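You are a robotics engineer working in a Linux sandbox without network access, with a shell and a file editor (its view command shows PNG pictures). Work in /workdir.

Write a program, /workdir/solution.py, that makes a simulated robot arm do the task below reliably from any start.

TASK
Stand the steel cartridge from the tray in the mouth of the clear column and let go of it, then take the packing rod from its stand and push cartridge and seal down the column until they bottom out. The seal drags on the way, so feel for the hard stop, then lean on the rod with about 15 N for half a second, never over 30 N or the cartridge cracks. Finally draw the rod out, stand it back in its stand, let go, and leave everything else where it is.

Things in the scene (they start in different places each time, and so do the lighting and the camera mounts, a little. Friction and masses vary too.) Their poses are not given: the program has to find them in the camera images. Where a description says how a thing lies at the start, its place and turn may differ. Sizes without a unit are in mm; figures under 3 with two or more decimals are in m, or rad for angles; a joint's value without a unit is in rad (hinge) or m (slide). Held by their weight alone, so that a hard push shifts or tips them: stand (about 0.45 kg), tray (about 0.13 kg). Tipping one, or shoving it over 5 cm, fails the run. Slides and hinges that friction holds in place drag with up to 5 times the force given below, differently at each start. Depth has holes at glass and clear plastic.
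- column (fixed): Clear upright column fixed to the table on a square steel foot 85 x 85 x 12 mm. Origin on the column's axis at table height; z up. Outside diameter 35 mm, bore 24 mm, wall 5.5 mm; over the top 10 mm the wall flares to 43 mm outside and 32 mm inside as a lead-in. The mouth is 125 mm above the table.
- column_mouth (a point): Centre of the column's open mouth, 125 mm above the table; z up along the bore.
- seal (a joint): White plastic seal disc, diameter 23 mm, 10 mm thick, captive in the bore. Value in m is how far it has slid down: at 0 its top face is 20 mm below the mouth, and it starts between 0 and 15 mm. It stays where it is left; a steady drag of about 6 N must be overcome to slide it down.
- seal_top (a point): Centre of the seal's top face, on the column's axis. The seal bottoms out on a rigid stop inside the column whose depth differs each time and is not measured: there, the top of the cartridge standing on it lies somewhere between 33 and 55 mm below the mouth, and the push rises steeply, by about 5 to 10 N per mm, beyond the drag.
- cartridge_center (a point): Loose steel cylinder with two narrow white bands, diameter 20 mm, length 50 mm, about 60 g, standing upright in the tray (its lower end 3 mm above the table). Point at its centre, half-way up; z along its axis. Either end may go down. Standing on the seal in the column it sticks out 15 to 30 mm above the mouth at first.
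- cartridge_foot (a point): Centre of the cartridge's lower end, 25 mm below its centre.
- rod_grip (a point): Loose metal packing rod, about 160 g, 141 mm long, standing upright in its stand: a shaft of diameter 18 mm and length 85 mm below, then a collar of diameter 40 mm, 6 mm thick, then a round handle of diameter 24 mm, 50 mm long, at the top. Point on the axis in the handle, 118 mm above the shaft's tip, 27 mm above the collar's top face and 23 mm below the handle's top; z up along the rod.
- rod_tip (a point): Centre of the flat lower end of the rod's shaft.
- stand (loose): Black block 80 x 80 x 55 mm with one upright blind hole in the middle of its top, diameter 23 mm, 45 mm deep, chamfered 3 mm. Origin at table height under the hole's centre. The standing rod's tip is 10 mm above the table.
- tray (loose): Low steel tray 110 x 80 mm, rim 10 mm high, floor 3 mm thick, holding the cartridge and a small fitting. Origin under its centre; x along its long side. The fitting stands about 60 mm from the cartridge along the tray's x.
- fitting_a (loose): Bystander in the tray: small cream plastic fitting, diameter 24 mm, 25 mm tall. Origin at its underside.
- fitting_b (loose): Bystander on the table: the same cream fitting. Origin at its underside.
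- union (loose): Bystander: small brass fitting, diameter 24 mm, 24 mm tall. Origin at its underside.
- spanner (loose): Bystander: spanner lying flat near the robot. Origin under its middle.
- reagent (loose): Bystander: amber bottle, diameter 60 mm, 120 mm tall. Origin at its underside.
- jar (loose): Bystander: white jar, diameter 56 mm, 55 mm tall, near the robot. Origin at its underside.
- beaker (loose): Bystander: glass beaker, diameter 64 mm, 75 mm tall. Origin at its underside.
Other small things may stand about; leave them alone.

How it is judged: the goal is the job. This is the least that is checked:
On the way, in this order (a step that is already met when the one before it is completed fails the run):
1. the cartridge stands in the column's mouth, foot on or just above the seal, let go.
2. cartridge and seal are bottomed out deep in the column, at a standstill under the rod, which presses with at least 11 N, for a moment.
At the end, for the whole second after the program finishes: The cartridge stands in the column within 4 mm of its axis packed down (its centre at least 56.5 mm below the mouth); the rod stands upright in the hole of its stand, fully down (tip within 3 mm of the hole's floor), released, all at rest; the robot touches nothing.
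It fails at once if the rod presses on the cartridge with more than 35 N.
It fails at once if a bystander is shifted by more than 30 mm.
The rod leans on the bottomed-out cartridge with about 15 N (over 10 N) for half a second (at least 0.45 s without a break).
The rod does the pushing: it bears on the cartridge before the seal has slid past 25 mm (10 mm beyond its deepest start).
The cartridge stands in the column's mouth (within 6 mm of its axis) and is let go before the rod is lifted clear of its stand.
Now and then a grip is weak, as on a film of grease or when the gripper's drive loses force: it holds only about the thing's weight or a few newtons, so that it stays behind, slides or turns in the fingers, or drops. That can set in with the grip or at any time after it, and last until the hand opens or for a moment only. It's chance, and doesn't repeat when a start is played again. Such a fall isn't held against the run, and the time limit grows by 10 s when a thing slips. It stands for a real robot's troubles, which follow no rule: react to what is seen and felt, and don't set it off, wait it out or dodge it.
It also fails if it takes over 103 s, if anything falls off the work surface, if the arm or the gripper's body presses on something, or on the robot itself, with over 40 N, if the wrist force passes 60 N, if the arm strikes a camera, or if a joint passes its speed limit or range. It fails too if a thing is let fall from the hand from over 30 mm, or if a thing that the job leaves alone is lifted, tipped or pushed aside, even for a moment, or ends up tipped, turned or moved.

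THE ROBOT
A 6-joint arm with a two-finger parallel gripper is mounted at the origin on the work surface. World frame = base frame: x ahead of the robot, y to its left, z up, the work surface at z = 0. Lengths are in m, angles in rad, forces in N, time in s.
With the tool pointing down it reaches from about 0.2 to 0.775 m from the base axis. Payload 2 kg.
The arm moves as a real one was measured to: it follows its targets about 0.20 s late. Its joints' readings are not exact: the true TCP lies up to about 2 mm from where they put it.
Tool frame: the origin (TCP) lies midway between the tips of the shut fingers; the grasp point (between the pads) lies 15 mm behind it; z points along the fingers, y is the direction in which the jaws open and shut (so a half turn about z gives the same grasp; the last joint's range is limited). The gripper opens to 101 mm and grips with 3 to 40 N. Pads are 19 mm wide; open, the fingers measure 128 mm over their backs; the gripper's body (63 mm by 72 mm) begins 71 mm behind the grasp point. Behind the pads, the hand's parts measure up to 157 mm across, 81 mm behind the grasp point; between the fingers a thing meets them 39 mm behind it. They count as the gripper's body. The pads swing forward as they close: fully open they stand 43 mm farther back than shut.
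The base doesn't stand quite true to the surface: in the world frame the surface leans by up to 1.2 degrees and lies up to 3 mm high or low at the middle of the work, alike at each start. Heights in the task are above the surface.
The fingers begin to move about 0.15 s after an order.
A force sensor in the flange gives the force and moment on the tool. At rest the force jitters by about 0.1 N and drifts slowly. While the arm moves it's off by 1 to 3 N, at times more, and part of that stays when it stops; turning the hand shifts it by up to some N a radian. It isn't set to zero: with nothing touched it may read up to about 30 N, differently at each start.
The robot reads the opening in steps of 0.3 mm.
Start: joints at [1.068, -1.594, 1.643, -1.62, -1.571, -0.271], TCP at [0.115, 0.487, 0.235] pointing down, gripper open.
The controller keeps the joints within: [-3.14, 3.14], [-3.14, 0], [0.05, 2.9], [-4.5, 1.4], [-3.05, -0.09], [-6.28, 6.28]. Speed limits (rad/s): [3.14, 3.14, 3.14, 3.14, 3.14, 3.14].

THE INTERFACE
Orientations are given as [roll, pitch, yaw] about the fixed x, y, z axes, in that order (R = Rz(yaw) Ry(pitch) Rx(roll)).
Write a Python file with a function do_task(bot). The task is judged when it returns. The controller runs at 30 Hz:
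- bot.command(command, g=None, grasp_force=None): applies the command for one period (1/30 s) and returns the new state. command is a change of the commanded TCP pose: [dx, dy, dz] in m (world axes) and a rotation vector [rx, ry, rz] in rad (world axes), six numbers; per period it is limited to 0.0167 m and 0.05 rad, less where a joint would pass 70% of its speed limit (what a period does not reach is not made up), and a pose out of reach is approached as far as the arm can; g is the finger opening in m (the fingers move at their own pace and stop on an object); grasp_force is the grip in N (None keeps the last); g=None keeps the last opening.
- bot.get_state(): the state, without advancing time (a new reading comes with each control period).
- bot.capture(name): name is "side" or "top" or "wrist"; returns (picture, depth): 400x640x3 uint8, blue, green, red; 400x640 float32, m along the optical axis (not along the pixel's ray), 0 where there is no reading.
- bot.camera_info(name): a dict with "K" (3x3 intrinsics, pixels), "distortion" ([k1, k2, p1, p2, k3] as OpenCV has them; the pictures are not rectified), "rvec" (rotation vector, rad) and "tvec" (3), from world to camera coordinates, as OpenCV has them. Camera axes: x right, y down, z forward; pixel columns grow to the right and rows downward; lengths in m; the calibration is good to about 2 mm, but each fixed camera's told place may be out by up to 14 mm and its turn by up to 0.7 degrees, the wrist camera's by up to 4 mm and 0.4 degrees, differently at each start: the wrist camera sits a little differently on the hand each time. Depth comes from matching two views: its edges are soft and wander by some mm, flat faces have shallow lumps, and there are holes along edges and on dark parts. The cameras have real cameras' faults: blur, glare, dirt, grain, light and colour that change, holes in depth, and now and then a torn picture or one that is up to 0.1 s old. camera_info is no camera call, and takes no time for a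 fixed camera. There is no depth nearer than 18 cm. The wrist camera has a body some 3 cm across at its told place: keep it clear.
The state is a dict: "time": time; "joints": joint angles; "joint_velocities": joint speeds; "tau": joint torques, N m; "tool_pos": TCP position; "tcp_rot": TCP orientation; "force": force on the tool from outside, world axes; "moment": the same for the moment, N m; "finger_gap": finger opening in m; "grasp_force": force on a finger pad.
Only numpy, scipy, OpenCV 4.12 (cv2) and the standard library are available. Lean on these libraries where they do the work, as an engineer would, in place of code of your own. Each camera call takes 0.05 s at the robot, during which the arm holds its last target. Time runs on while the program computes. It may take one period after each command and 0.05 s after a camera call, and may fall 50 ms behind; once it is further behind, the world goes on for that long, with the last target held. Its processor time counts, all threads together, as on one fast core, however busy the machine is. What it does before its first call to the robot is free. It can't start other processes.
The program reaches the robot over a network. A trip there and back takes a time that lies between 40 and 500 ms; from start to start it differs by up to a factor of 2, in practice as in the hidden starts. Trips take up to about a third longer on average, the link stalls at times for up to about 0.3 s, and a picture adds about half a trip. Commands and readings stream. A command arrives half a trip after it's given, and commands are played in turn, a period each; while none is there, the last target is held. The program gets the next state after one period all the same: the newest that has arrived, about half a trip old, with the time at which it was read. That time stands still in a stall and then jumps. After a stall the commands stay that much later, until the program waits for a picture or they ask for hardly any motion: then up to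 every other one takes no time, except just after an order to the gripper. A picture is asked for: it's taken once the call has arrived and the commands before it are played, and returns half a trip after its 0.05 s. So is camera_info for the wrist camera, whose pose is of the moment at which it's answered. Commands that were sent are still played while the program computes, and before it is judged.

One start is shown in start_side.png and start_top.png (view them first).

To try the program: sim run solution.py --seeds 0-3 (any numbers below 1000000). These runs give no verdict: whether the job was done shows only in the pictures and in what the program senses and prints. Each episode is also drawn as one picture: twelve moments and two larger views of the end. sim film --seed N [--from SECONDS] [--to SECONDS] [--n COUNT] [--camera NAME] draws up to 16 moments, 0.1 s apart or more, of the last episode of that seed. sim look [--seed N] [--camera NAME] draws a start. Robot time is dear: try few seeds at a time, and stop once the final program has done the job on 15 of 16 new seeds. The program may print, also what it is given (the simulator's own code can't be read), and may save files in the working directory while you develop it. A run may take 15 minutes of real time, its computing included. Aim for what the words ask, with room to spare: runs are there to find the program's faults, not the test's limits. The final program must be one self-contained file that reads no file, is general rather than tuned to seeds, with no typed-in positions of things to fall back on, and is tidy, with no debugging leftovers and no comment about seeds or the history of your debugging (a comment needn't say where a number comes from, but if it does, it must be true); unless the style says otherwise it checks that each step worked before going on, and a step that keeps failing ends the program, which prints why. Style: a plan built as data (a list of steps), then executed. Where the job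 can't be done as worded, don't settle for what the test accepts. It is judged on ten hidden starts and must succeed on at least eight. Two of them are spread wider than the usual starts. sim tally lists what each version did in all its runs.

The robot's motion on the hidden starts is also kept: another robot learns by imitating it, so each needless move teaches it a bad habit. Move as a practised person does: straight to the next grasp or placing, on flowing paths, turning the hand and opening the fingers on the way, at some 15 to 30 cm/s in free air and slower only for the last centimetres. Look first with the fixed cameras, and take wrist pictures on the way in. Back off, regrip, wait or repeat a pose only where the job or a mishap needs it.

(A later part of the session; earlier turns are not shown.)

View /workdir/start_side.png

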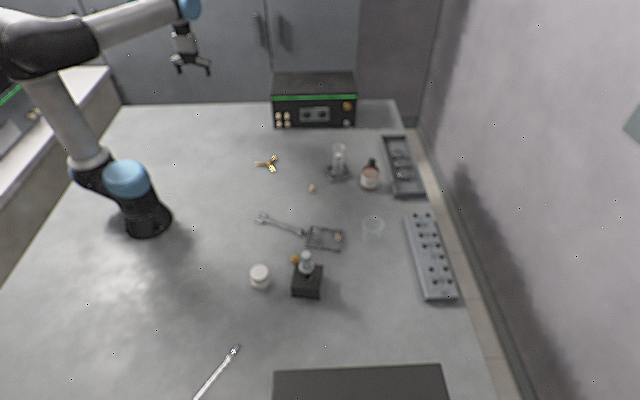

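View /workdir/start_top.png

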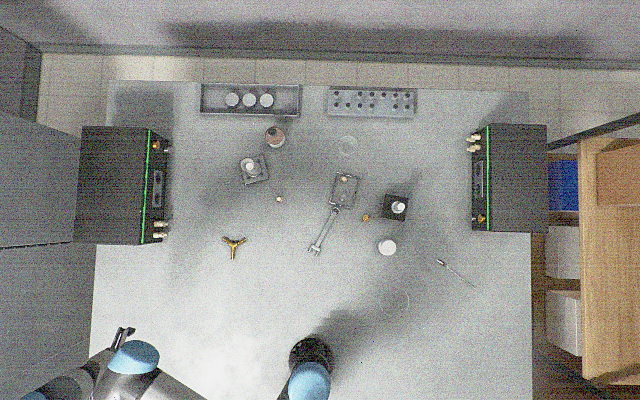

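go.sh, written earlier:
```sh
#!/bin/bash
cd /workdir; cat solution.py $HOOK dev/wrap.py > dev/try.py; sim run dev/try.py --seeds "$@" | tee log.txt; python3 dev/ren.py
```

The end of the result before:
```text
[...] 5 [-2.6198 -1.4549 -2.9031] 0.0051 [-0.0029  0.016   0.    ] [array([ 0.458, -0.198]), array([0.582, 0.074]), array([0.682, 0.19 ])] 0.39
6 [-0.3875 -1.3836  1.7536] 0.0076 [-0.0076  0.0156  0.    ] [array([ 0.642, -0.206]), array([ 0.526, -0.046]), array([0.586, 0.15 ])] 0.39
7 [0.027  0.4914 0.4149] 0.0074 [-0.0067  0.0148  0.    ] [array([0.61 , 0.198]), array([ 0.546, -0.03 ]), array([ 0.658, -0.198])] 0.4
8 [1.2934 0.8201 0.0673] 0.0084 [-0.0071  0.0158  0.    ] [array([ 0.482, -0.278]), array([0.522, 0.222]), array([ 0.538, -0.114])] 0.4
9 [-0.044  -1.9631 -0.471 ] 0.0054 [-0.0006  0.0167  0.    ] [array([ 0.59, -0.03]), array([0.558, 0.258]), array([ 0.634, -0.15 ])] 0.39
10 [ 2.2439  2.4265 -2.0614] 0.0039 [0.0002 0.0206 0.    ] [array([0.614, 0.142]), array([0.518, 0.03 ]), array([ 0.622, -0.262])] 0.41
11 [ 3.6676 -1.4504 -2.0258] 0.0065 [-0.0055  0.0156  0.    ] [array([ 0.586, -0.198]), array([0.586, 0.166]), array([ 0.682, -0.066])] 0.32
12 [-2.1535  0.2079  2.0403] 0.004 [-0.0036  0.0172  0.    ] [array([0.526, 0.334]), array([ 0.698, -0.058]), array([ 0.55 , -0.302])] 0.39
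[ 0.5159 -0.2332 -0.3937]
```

```bash
cd /workdir; sed -i 's/gap \/ 2 + 0.0005, -0.044/gap \/ 2 + 0.0005, -0.0435/' solution.py; dev/go.sh 0-2 --film
cat > dev/pl.py <<'E'
import pickle,sys,numpy as np,cv2
def plot(seed,t0=0,t1=1e9):
    o=pickle.load(open('data/r%s.pkl'%seed,'rb'));L=[l for l in o['log'] if t0<=l[2]['time']<=t1]
    t=np.array([l[2]['time'] for l in L]);P=np.array([l[2]['tool_pos'] for l in L]);F=np.array([l[2]['force'] for l in L])-o['s0']['force']
    sp=np.r_[0,np.linalg.norm(np.diff(P,axis=0),axis=1)/np.maximum(np.diff(t),.033)]
    rows=[([P[:,2]*1e3,sp*1e3],'z,speed'),(list(F.T),'F'),([np.array([l[2]['finger_gap']*1e3 for l in L]).clip(0,60),np.array([l[2]['grasp_force'] for l in L])],'gap,grip')]
    im=np.full((3*170,1500,3),255,np.uint8)
    for r,(ys,n) in enumerate(rows):
        lo,hi=min(y.min() for y in ys),max(y.max() for y in ys)+1e-6
        for y,c in zip(ys,[(0,0,255),(0,150,0),(255,0,0)]): cv2.polylines(im,[np.c_[(t-t[0])/(t[-1]-t[0])*1490,r*170+160-(y-lo)/(hi-lo)*150].astype(np.int32)],False,c)
        cv2.putText(im,'%s %s %.1f..%.1f'%(seed,n,lo,hi),(5,r*170+14),0,.5,(0,0,0))
    for s in range(int(t[0])+1,int(t[-1])+1): cv2.putText(im,str(s),(int((s-t[0])/(t[-1]-t[0])*1490),505),0,.35,(0,0,0))
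    return im
if __name__=='__main__': cv2.imwrite('pics/p.png',np.vstack([plot(*[f(x) for f,x in zip((str,float,float),a.split(':'))]) for a in sys.argv[1:]]))
E
python3 dev/pl.py 0 1 2
```

View /workdir/pics/p.png

```text
seed 0: ran (8.25 s, 0.26 s of it while the program computed)
  peaks (forces smoothed over 0.04 s; joint_speed as a share of its limit): {'wrist_N': 4.15, 'joint_speed': 0.23}
  printed:
    SEEN cartridge [0.61  0.166 0.053] [0.6004 0.1676 0.0568] [ 0.033 -0.052  0.998]
    Traceback (most recent call last):
      File "/workdir/dev/try.py", line 811, in do_task
        try: _inner(b)
             ~~~~~~^^^
      File "/workdir/dev/try.py", line 786, in do_task
        job.survey(); job.pick(CARTRIDGE); job.seat(CARTRIDGE); job.pick(ROD); job.pack(ROD); job.stow(ROD)
                                           ~~~~~~~~^^^^^^^^^^^
      File "/workdir/dev/try.py", line 733, in seat
        self.carry_over(mouth - SEAL_DEPTHS[1] * UP, SEAL_DEPTHS[1] + 0.04)
        ~~~~~~~~~~~~~~~^^^^^^^^^^^^^^^^^^^^^^^^^^^^^^^^^^^^^^^^^^^^^^^^^^^^
      File "/workdir/dev/try.py", line 685, in carry_over
        self.travel(pose.moved(height * UP), self.way_out())
        ~~~~~~~~~~~^^^^^^^^^^^^^^^^^^^^^^^^^^^^^^^^^^^^^^^^^
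      File "/workdir/dev/try.py", line 672, in travel
        self.arm.move((start, APPROACH), *((pose, TRAVEL) for pose in way))
        ~~~~~~~~~~~~~^^^^^^^^^^^^^^^^^^^^^^^^^^^^^^^^^^^^^^^^^^^^^^^^^^^^^^
      File "/workdir/dev/try.py", line 533, in move
        self.step(Pose(point, turn))
        ~~~~~~~~~^^^^^^^^^^^^^^^^^^^
      File "/workdir/dev/try.py", line 507, in step
        raise Slipped(f"the {thing.name} slipped out of the hand")
    program.Slipped: the cartridge slipped out of the hand
    
    /workdir/data/r_871066591.pkl
seed 1: ran (33.2 s, 0.26 s of it while the program computed)
  peaks (forces smoothed over 0.04 s; joint_speed as a share of its limit): {'wrist_N': 23.84, 'joint_speed': 0.19}
  printed:
    SEEN cartridge [0.438 0.31  0.053] [0.4473 0.2921 0.0544] [-0.007 -0.01   1.   ]
    HOLD cartridge [0.    0.    0.037] [ 0.0008 -0.0002  0.0373] [-0.002  0.011 -1.   ]
    MOUTH [ 0.4753 -0.2519  0.125 ] [ 0.4783 -0.2503  0.1273] 0.0951431542634964
    SEEN rod [ 0.6633 -0.0879  0.151 ] [ 0.6653 -0.0889  0.1535] [-0.018  0.005  1.   ]
    HOLD rod [ 0.    -0.     0.103] [ 0.0007 -0.0003  0.1032] [ 0.     0.005 -1.   ]
    CART 0.1451431542634964 0.14537537097930908 [ 0.4777 -0.2502  0.1271]
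    PUSH 16.9917 0.23049345308696856 -8.998756965596641
    HOLD rod [ 0.0007 -0.0003  0.1032] [ 0.0007 -0.0003  0.1031] [-0.002  0.005 -1.   ]
    END [ 0.6653 -0.0889  0.0125] Axis(foot=array([ 0.66663686, -0.08917274,  0.01289729]), up=array([-0.01915677, -0.00345219,  0.99981053]))
    /workdir/data/r_106080830.pkl
seed 2: ran (8.67 s, 0.21 s of it while the program computed)
  peaks (forces smoothed over 0.04 s; joint_speed as a share of its limit): {'wrist_N': 3.11, 'joint_speed': 0.23}
  printed:
    SEEN cartridge [ 0.662 -0.202  0.053] [ 0.6497 -0.2036  0.0512] [ 0.013 -0.01   1.   ]
    Traceback (most recent call last):
      File "/workdir/dev/try.py", line 811, in do_task
        try: _inner(b)
             ~~~~~~^^^
      File "/workdir/dev/try.py", line 786, in do_task
        job.survey(); job.pick(CARTRIDGE); job.seat(CARTRIDGE); job.pick(ROD); job.pack(ROD); job.stow(ROD)
                                           ~~~~~~~~^^^^^^^^^^^
      File "/workdir/dev/try.py", line 733, in seat
        self.carry_over(mouth - SEAL_DEPTHS[1] * UP, SEAL_DEPTHS[1] + 0.04)
        ~~~~~~~~~~~~~~~^^^^^^^^^^^^^^^^^^^^^^^^^^^^^^^^^^^^^^^^^^^^^^^^^^^^
      File "/workdir/dev/try.py", line 685, in carry_over
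        self.travel(pose.moved(height * UP), self.way_out())
        ~~~~~~~~~~~^^^^^^^^^^^^^^^^^^^^^^^^^^^^^^^^^^^^^^^^^
      File "/workdir/dev/try.py", line 672, in travel
        self.arm.move((start, APPROACH), *((pose, TRAVEL) for pose in way))
        ~~~~~~~~~~~~~^^^^^^^^^^^^^^^^^^^^^^^^^^^^^^^^^^^^^^^^^^^^^^^^^^^^^^
      File "/workdir/dev/try.py", line 533, in move
        self.step(Pose(point, turn))
        ~~~~~~~~~^^^^^^^^^^^^^^^^^^^
      File "/workdir/dev/try.py", line 507, in step
        raise Slipped(f"the {thing.name} slipped out of the hand")
    program.Slipped: the cartridge slipped out of the hand
    
    /workdir/data/r_581984196.pkl
seed 0 drawn, picture: /workdir/pics/film_19_0.png
seed 1 drawn, picture: /workdir/pics/film_19_1.png
seed 2 drawn, picture: /workdir/pics/film_19_2.png
3 run
```

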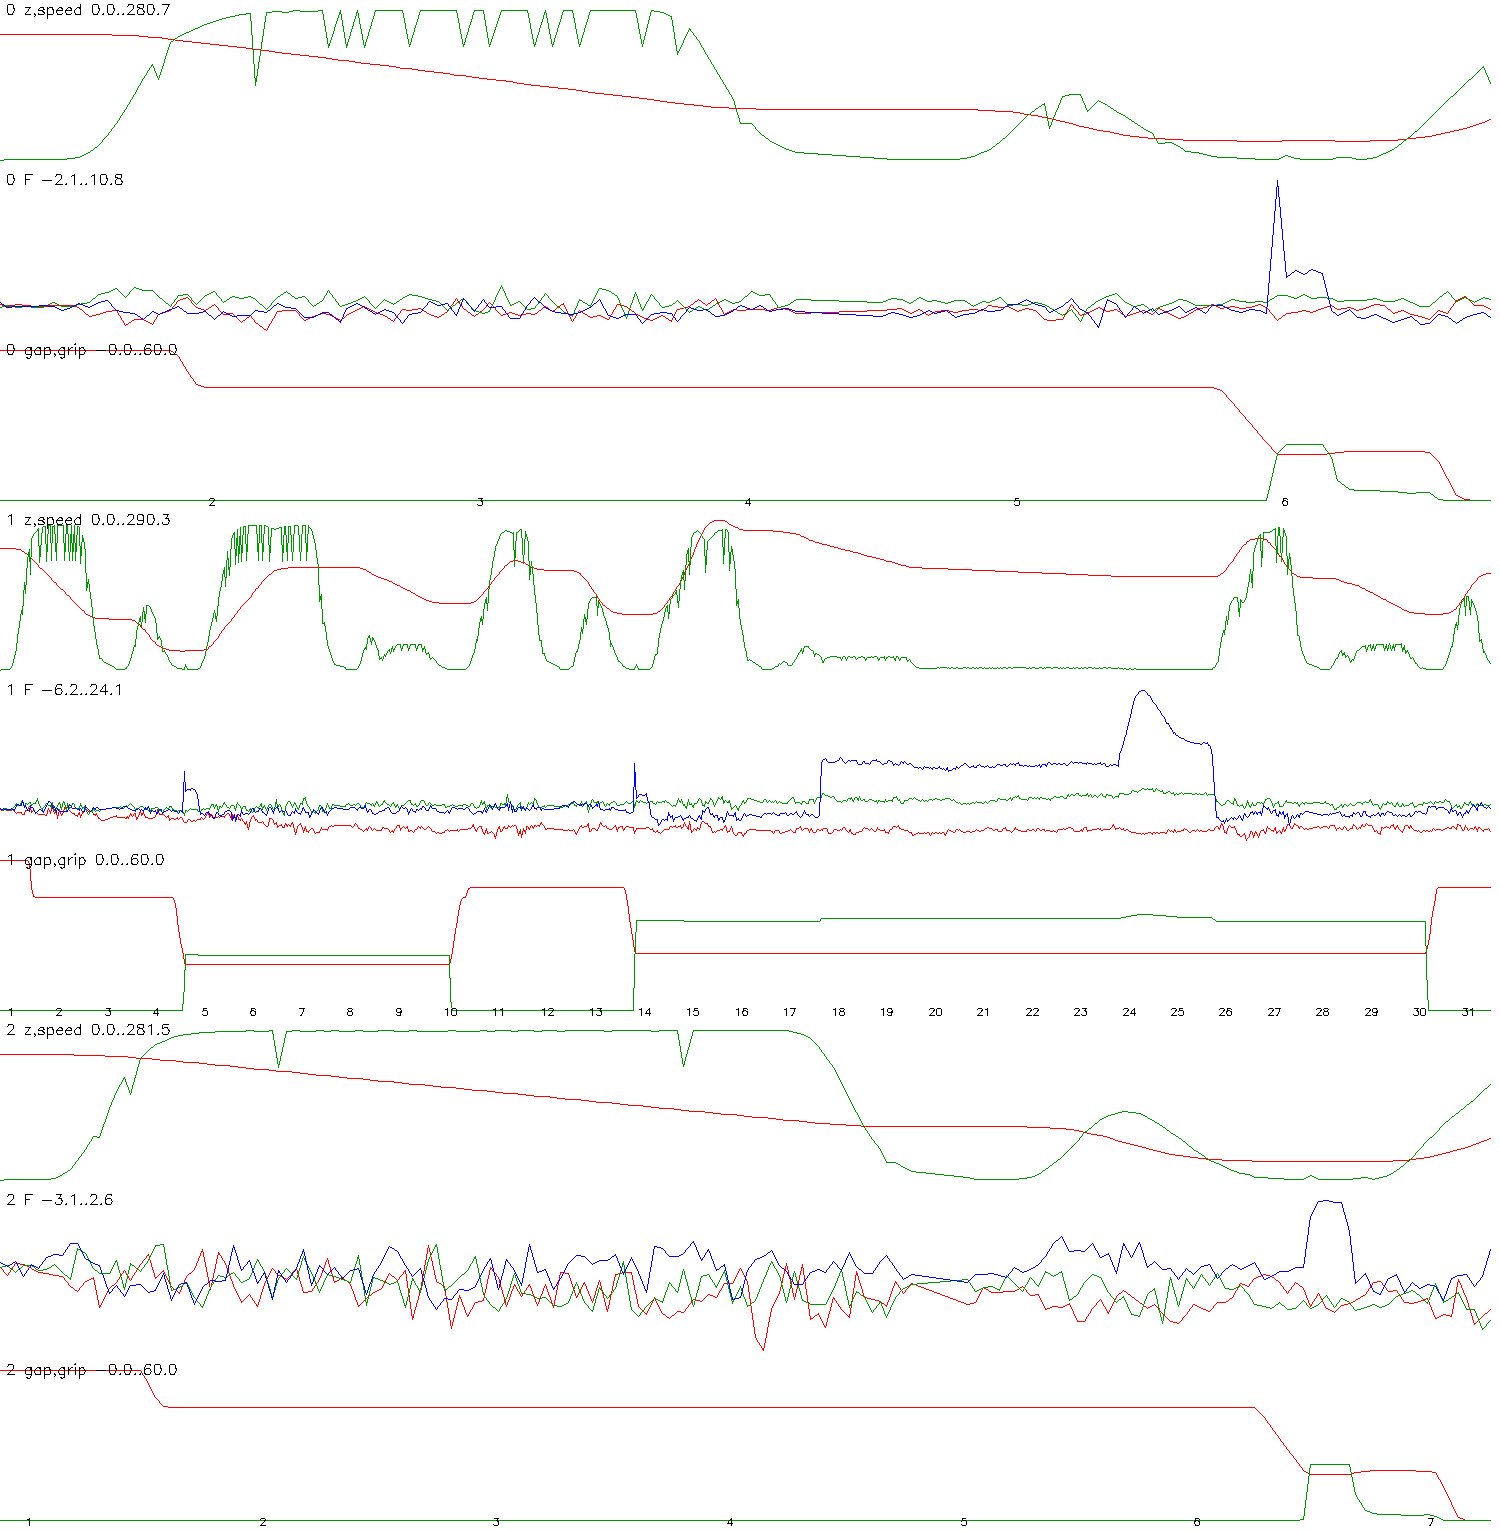

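```bash
cd /workdir; cat > dev/tb.py <<'E'
import pickle,sys,numpy as np
np.set_printoptions(suppress=True,precision=2,linewidth=170)
o=pickle.load(open('data/r%s.pkl'%sys.argv[1],'rb'));st=int(sys.argv[4]) if len(sys.argv)>4 else 1
for c,g,s in o['log'][::st]:
    if float(sys.argv[2])<=s['time']<=float(sys.argv[3]): print('%.3f cmd %.2f z %.2f'%(s['time'],(c+o['s0']['tool_pos'])[2]*1e3,s['tool_pos'][2]*1e3),s['force']-o['s0']['force'],g,round(s['finger_gap']*1e3,1),round(s['grasp_force'],1))
print([(c[0],round(c[-1],3)) for c in o['calls']])
E
python3 dev/tb.py 1 23.5 26; python3 dev/tb.py 0 5.8 7
```

View /workdir/pics/film_19_1.png

View /workdir/pics/film_19_0.png

```text
23.525 cmd 181.09 z 182.98 [-4.09  2.85  9.29] 0.0 22.7 36.5
23.550 cmd 180.96 z 182.89 [-3.9   2.98  9.42] 0.0 22.7 36.5
23.583 cmd 180.82 z 182.76 [-4.34  3.22  9.07] 0.0 22.7 36.5
23.625 cmd 180.69 z 182.60 [-3.98  2.58  9.35] 0.0 22.7 36.5
23.658 cmd 180.56 z 182.47 [-3.99  2.32  9.  ] 0.0 22.7 36.5
23.683 cmd 180.42 z 182.38 [-4.01  3.05  8.77] 0.0 22.7 36.5
23.725 cmd 180.29 z 182.19 [-4.15  2.78  8.74] 0.0 22.7 36.5
23.758 cmd 180.16 z 182.04 [-3.83  2.74  9.11] 0.0 22.7 36.5
23.783 cmd 180.02 z 181.94 [-3.7   2.91  8.91] 0.0 22.7 36.5
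23.825 cmd 179.89 z 181.78 [-3.12  2.19  9.  ] 0.0 22.7 36.5
23.858 cmd 179.76 z 181.66 [-4.06  2.55  8.99] 0.0 22.7 36.5
23.883 cmd 179.62 z 181.57 [-3.77  2.61  8.87] 0.0 22.7 36.5
23.925 cmd 179.49 z 181.39 [-3.81  2.49  8.7 ] 0.0 22.7 36.5
23.950 cmd 179.36 z 181.32 [-3.63  3.17 11.14] 0.0 22.7 36.7
23.992 cmd 179.22 z 181.27 [-3.98  3.24 12.16] 0.0 22.7 36.8
24.025 cmd 179.09 z 181.25 [-3.9   3.27 13.41] 0.0 22.7 37.0
24.058 cmd 178.96 z 181.21 [-4.22  3.1  14.33] 0.0 22.7 37.1
24.083 cmd 178.82 z 181.19 [-4.13  3.   15.33] 0.0 22.7 37.2
24.117 cmd 178.83 z 181.19 [-4.07  3.04 16.55] 0.0 22.7 37.3
24.150 cmd 178.83 z 181.14 [-4.42  3.23 17.98] 0.0 22.7 37.5
24.192 cmd 178.85 z 181.10 [-4.62  3.45 19.83] 0.0 22.7 37.6
24.217 cmd 178.88 z 181.08 [-4.65  3.92 20.57] 0.0 22.7 37.7
24.258 cmd 178.92 z 181.05 [-4.7   3.68 22.14] 0.0 22.7 37.9
24.292 cmd 178.96 z 181.02 [-4.87  3.57 23.02] 0.0 22.7 38.0
24.317 cmd 179.01 z 181.02 [-4.91  3.39 23.2 ] 0.0 22.7 38.0
24.358 cmd 179.07 z 181.00 [-4.8   3.76 23.79] 0.0 22.7 38.1
24.392 cmd 179.13 z 181.00 [-5.13  3.95 24.1 ] 0.0 22.7 38.1
24.417 cmd 179.20 z 180.99 [-4.9   4.14 24.15] 0.0 22.7 38.1
24.458 cmd 179.27 z 181.01 [-5.14  3.98 24.11] 0.0 22.7 38.1
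24.483 cmd 179.33 z 181.02 [-4.79  4.1  23.9 ] 0.0 22.7 38.1
24.517 cmd 179.40 z 181.00 [-4.97  4.28 23.49] 0.0 22.7 38.1
24.550 cmd 179.46 z 181.01 [-4.65  4.02 23.09] 0.0 22.7 38.1
24.583 cmd 179.53 z 181.02 [-4.6   4.01 22.76] 0.0 22.7 38.0
24.625 cmd 179.59 z 181.03 [-5.01  4.15 22.1 ] 0.0 22.7 38.0
24.658 cmd 179.64 z 181.06 [-4.74  3.69 21.55] 0.0 22.7 38.0
24.692 cmd 179.70 z 181.08 [-4.79  3.87 21.14] 0.0 22.7 38.0
24.717 cmd 179.75 z 181.05 [-4.77  4.18 20.96] 0.0 22.7 37.9
24.758 cmd 179.80 z 181.09 [-4.78  3.79 20.22] 0.0 22.7 37.9
24.792 cmd 179.84 z 181.09 [-4.74  3.72 19.76] 0.0 22.7 37.8
24.825 cmd 179.88 z 181.11 [-4.67  3.75 18.94] 0.0 22.7 37.8
24.858 cmd 179.92 z 181.12 [-4.67  3.16 18.88] 0.0 22.7 37.7
24.892 cmd 179.96 z 181.12 [-4.87  3.22 18.17] 0.0 22.7 37.6
24.925 cmd 179.99 z 181.15 [-4.84  3.47 17.31] 0.0 22.7 37.6
24.958 cmd 180.01 z 181.16 [-4.16  3.62 17.27] 0.0 22.7 37.5
24.992 cmd 180.04 z 181.16 [-4.55  3.51 16.28] 0.0 22.7 37.4
25.025 cmd 180.06 z 181.19 [-4.34  3.31 16.42] 0.0 22.7 37.4
25.058 cmd 180.08 z 181.17 [-4.58  3.4  15.44] 0.0 22.7 37.3
25.092 cmd 180.09 z 181.19 [-3.99  2.91 15.6 ] 0.0 22.7 37.3
25.125 cmd 180.10 z 181.21 [-4.6   3.19 14.97] 0.0 22.7 37.2
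25.150 cmd 180.11 z 181.21 [-4.43  2.98 15.  ] 0.0 22.7 37.2
25.183 cmd 180.12 z 181.21 [-4.4   3.23 14.61] 0.0 22.7 37.2
25.217 cmd 180.12 z 181.21 [-4.29  3.39 14.32] 0.0 22.7 37.1
25.258 cmd 180.13 z 181.21 [-4.2   3.03 14.37] 0.0 22.7 37.1
25.283 cmd 180.13 z 181.22 [-3.84  3.16 14.08] 0.0 22.7 37.1
25.317 cmd 180.13 z 181.23 [-4.04  3.22 14.03] 0.0 22.7 37.0
25.358 cmd 180.13 z 181.22 [-4.3   3.27 13.65] 0.0 22.7 37.0
25.392 cmd 180.13 z 181.24 [-4.65  3.12 13.7 ] 0.0 22.7 37.0
25.417 cmd 180.13 z 181.24 [-4.7   3.18 13.49] 0.0 22.7 37.0
25.458 cmd 180.13 z 181.23 [-4.36  2.97 13.47] 0.0 22.7 37.0
25.492 cmd 180.12 z 181.25 [-4.3   3.06 13.23] 0.0 22.7 37.0
25.517 cmd 180.12 z 181.24 [-4.44  3.16 13.41] 0.0 22.7 37.0
25.558 cmd 180.12 z 181.25 [-4.13  3.02 13.3 ] 0.0 22.7 37.0
25.592 cmd 180.11 z 181.25 [-4.45  3.26 13.39] 0.0 22.7 37.0
25.625 cmd 180.15 z 181.26 [-4.21  3.01 13.22] 0.0 22.7 37.0
25.658 cmd 180.32 z 181.25 [-4.43  3.06 13.38] 0.0 22.7 37.0
25.683 cmd 180.76 z 181.22 [-4.37  3.02 13.46] 0.0 22.7 37.0
25.717 cmd 181.65 z 181.24 [-4.37  3.47 13.23] 0.0 22.7 37.0
25.758 cmd 183.11 z 181.25 [-4.29  2.9  13.57] 0.0 22.7 37.0
25.792 cmd 185.25 z 181.24 [-4.16  3.02 13.02] 0.0 22.7 37.0
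25.817 cmd 188.11 z 181.25 [-4.35  3.08 12.77] 0.0 22.7 36.9
25.858 cmd 191.65 z 181.29 [-4.31  3.06 10.61] 0.0 22.7 36.7
25.892 cmd 195.76 z 181.35 [-4.36  2.93  6.98] 0.0 22.7 36.3
25.925 cmd 200.31 z 181.52 [-3.57  2.65  1.29] 0.0 22.7 35.7
25.958 cmd 205.14 z 181.87 [-3.5   1.67 -1.71] 0.0 22.7 35.4
25.983 cmd 210.11 z 182.43 [-3.58  1.48 -1.7 ] 0.0 22.7 35.4
[('find_loose', 0.031), ('find_held', 0.036), ('find_column', 0.02), ('find_loose', 0.048), ('find_held', 0.044), ('find_column', 0.012), ('find_held', 0.064), ('find_loose', 0.064)]
5.817 cmd 35.30 z 35.63 [-0.11  0.55 -0.43] 0.0 39.0 0.0
5.850 cmd 35.30 z 35.54 [-0.28  0.36 -0.58] 0.0 34.7 0.0
5.883 cmd 35.30 z 35.47 [-0.17  0.27 -0.32] 0.0 30.6 0.0
5.917 cmd 35.30 z 35.43 [ 0.06  0.32 -0.44] 0.0 26.2 0.0
5.942 cmd 35.30 z 35.39 [-0.2   0.29 -0.69] 0.0 22.9 0.0
5.983 cmd 35.30 z 35.42 [-1.27  0.87 10.76] 0.0 18.3 18.4
6.017 cmd 35.34 z 35.67 [-0.64  0.9   2.43] 0.0 18.0 22.2
6.050 cmd 35.51 z 35.62 [-0.57  0.6   3.04] 0.0 18.0 22.3
6.083 cmd 35.95 z 35.63 [-0.43  0.91  2.7 ] 0.0 18.0 22.3
6.108 cmd 36.84 z 35.64 [-0.56  0.64  3.11] 0.0 18.0 22.3
6.150 cmd 38.30 z 35.64 [-0.27  0.66  2.72] 0.0 18.0 22.3
6.183 cmd 40.44 z 35.60 [ 0.01  0.64 -0.41] 0.0 18.6 17.0
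6.208 cmd 43.30 z 35.50 [-0.37  0.32 -0.84] 0.0 19.1 7.7
6.250 cmd 46.84 z 35.37 [-0.18  0.45 -0.35] 0.0 19.4 4.4
6.283 cmd 51.01 z 35.39 [-0.42  0.42 -1.02] 0.0 19.4 3.8
6.308 cmd 55.72 z 35.41 [-0.28  0.4  -1.08] 0.0 19.4 3.7
6.350 cmd 60.92 z 35.61 [ 0.07  0.6  -0.78] 0.0 19.4 3.6
6.383 cmd 66.55 z 36.02 [ 0.04  0.34 -1.1 ] 0.0 19.4 3.6
6.417 cmd 72.60 z 36.69 [-0.64  0.33 -1.44] 0.0 19.4 3.4
6.450 cmd 79.06 z 37.79 [-0.45  0.62 -1.19] 0.0 19.4 3.2
6.483 cmd 85.95 z 39.31 [-0.78  0.26 -0.96] 0.0 19.4 2.8
6.517 cmd 93.23 z 41.37 [-0.94 -0.11 -1.64] 0.0 19.4 3.2
6.550 cmd 100.83 z 43.96 [-1.21 -0.11 -1.56] 0.0 19.1 3.1
6.583 cmd 108.66 z 47.12 [-0.42  0.58 -0.77] 0.0 15.3 0.0
6.617 cmd 116.63 z 50.81 [-0.72  1.23 -0.96] 0.0 8.5 0.0
6.650 cmd 123.27 z 54.97 [ 0.41  0.39 -1.5 ] 0.0 1.9 0.0
6.683 cmd 128.59 z 59.66 [ 0.79  0.7  -1.03] 0.0 0.3 0.0
6.717 cmd 132.57 z 64.80 [ 0.    0.23 -0.74] 0.0 0.0 0.0
6.750 cmd 135.23 z 70.43 [-0.03  0.67 -0.6 ] 0.0 0.0 0.0
6.775 cmd 136.56 z 74.94 [-0.3   0.5  -1.03] 0.0 -0.0 0.0
[('find_loose', 0.032)]
```

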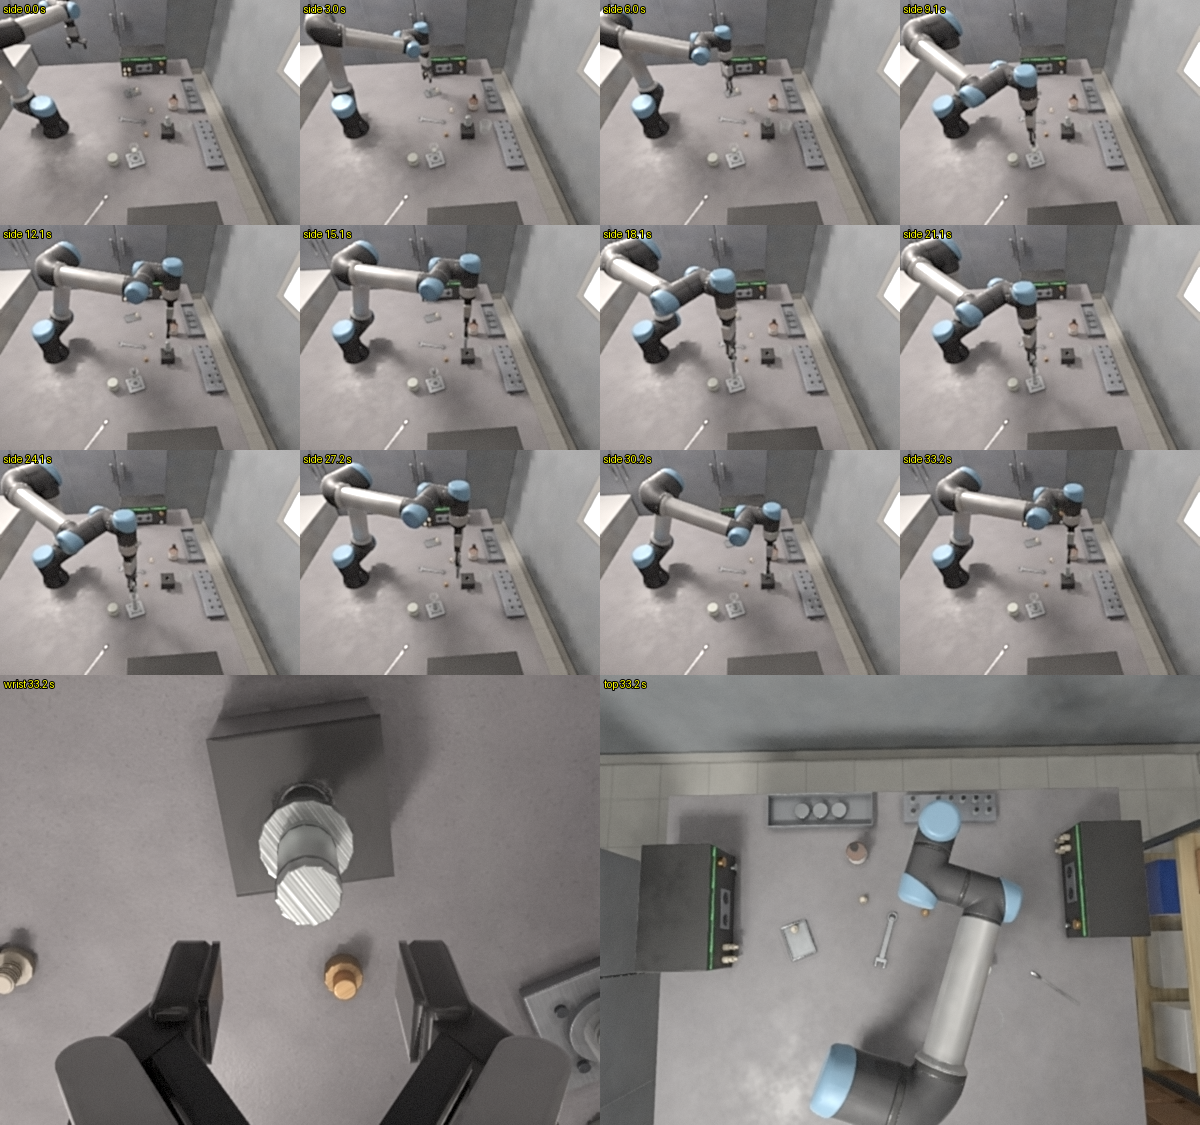

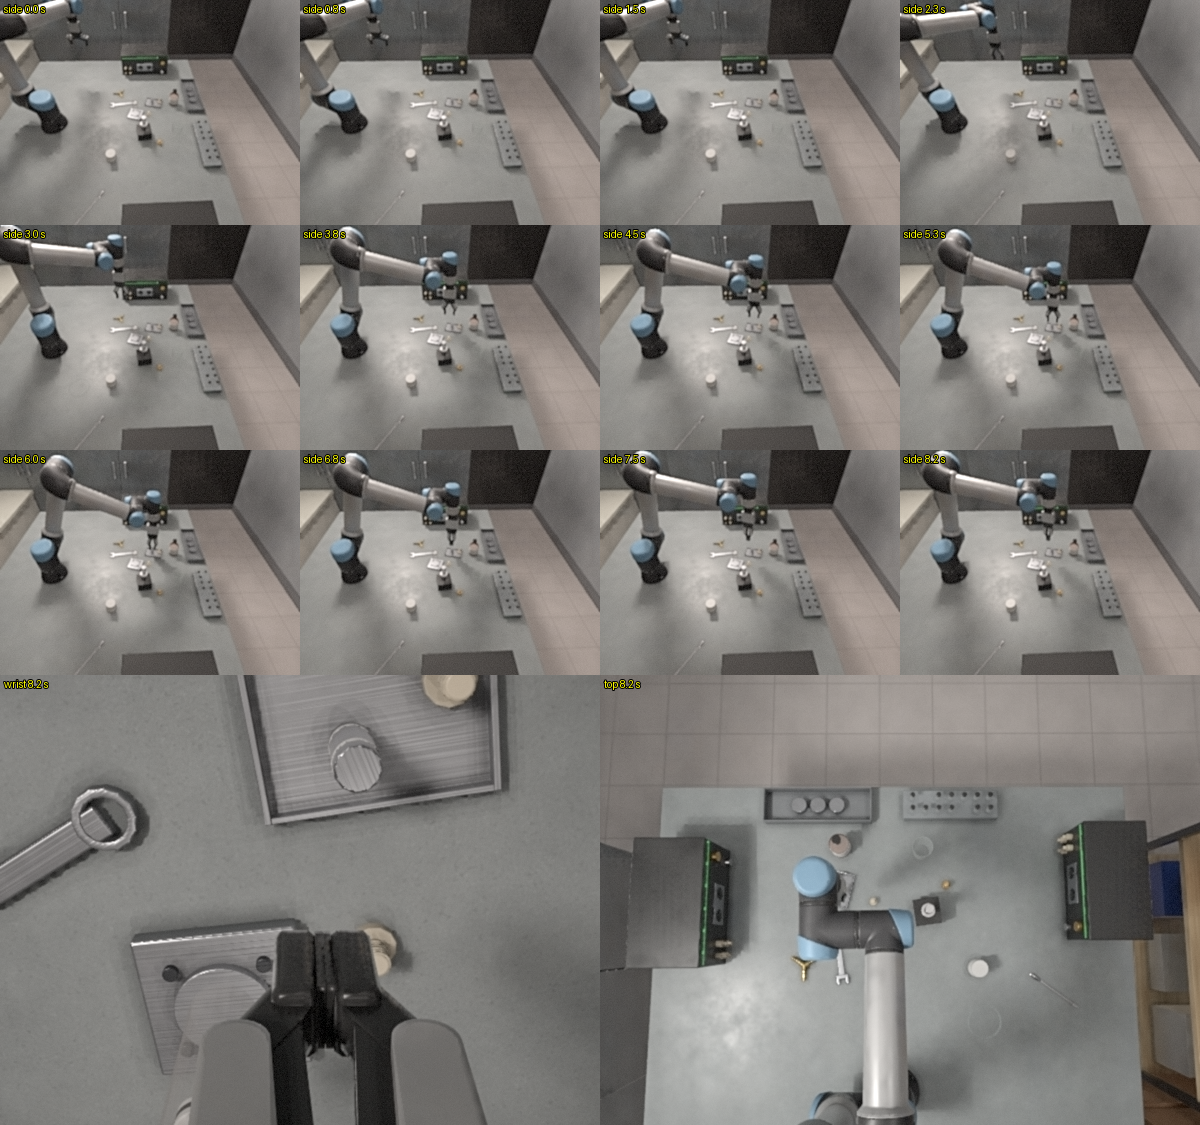

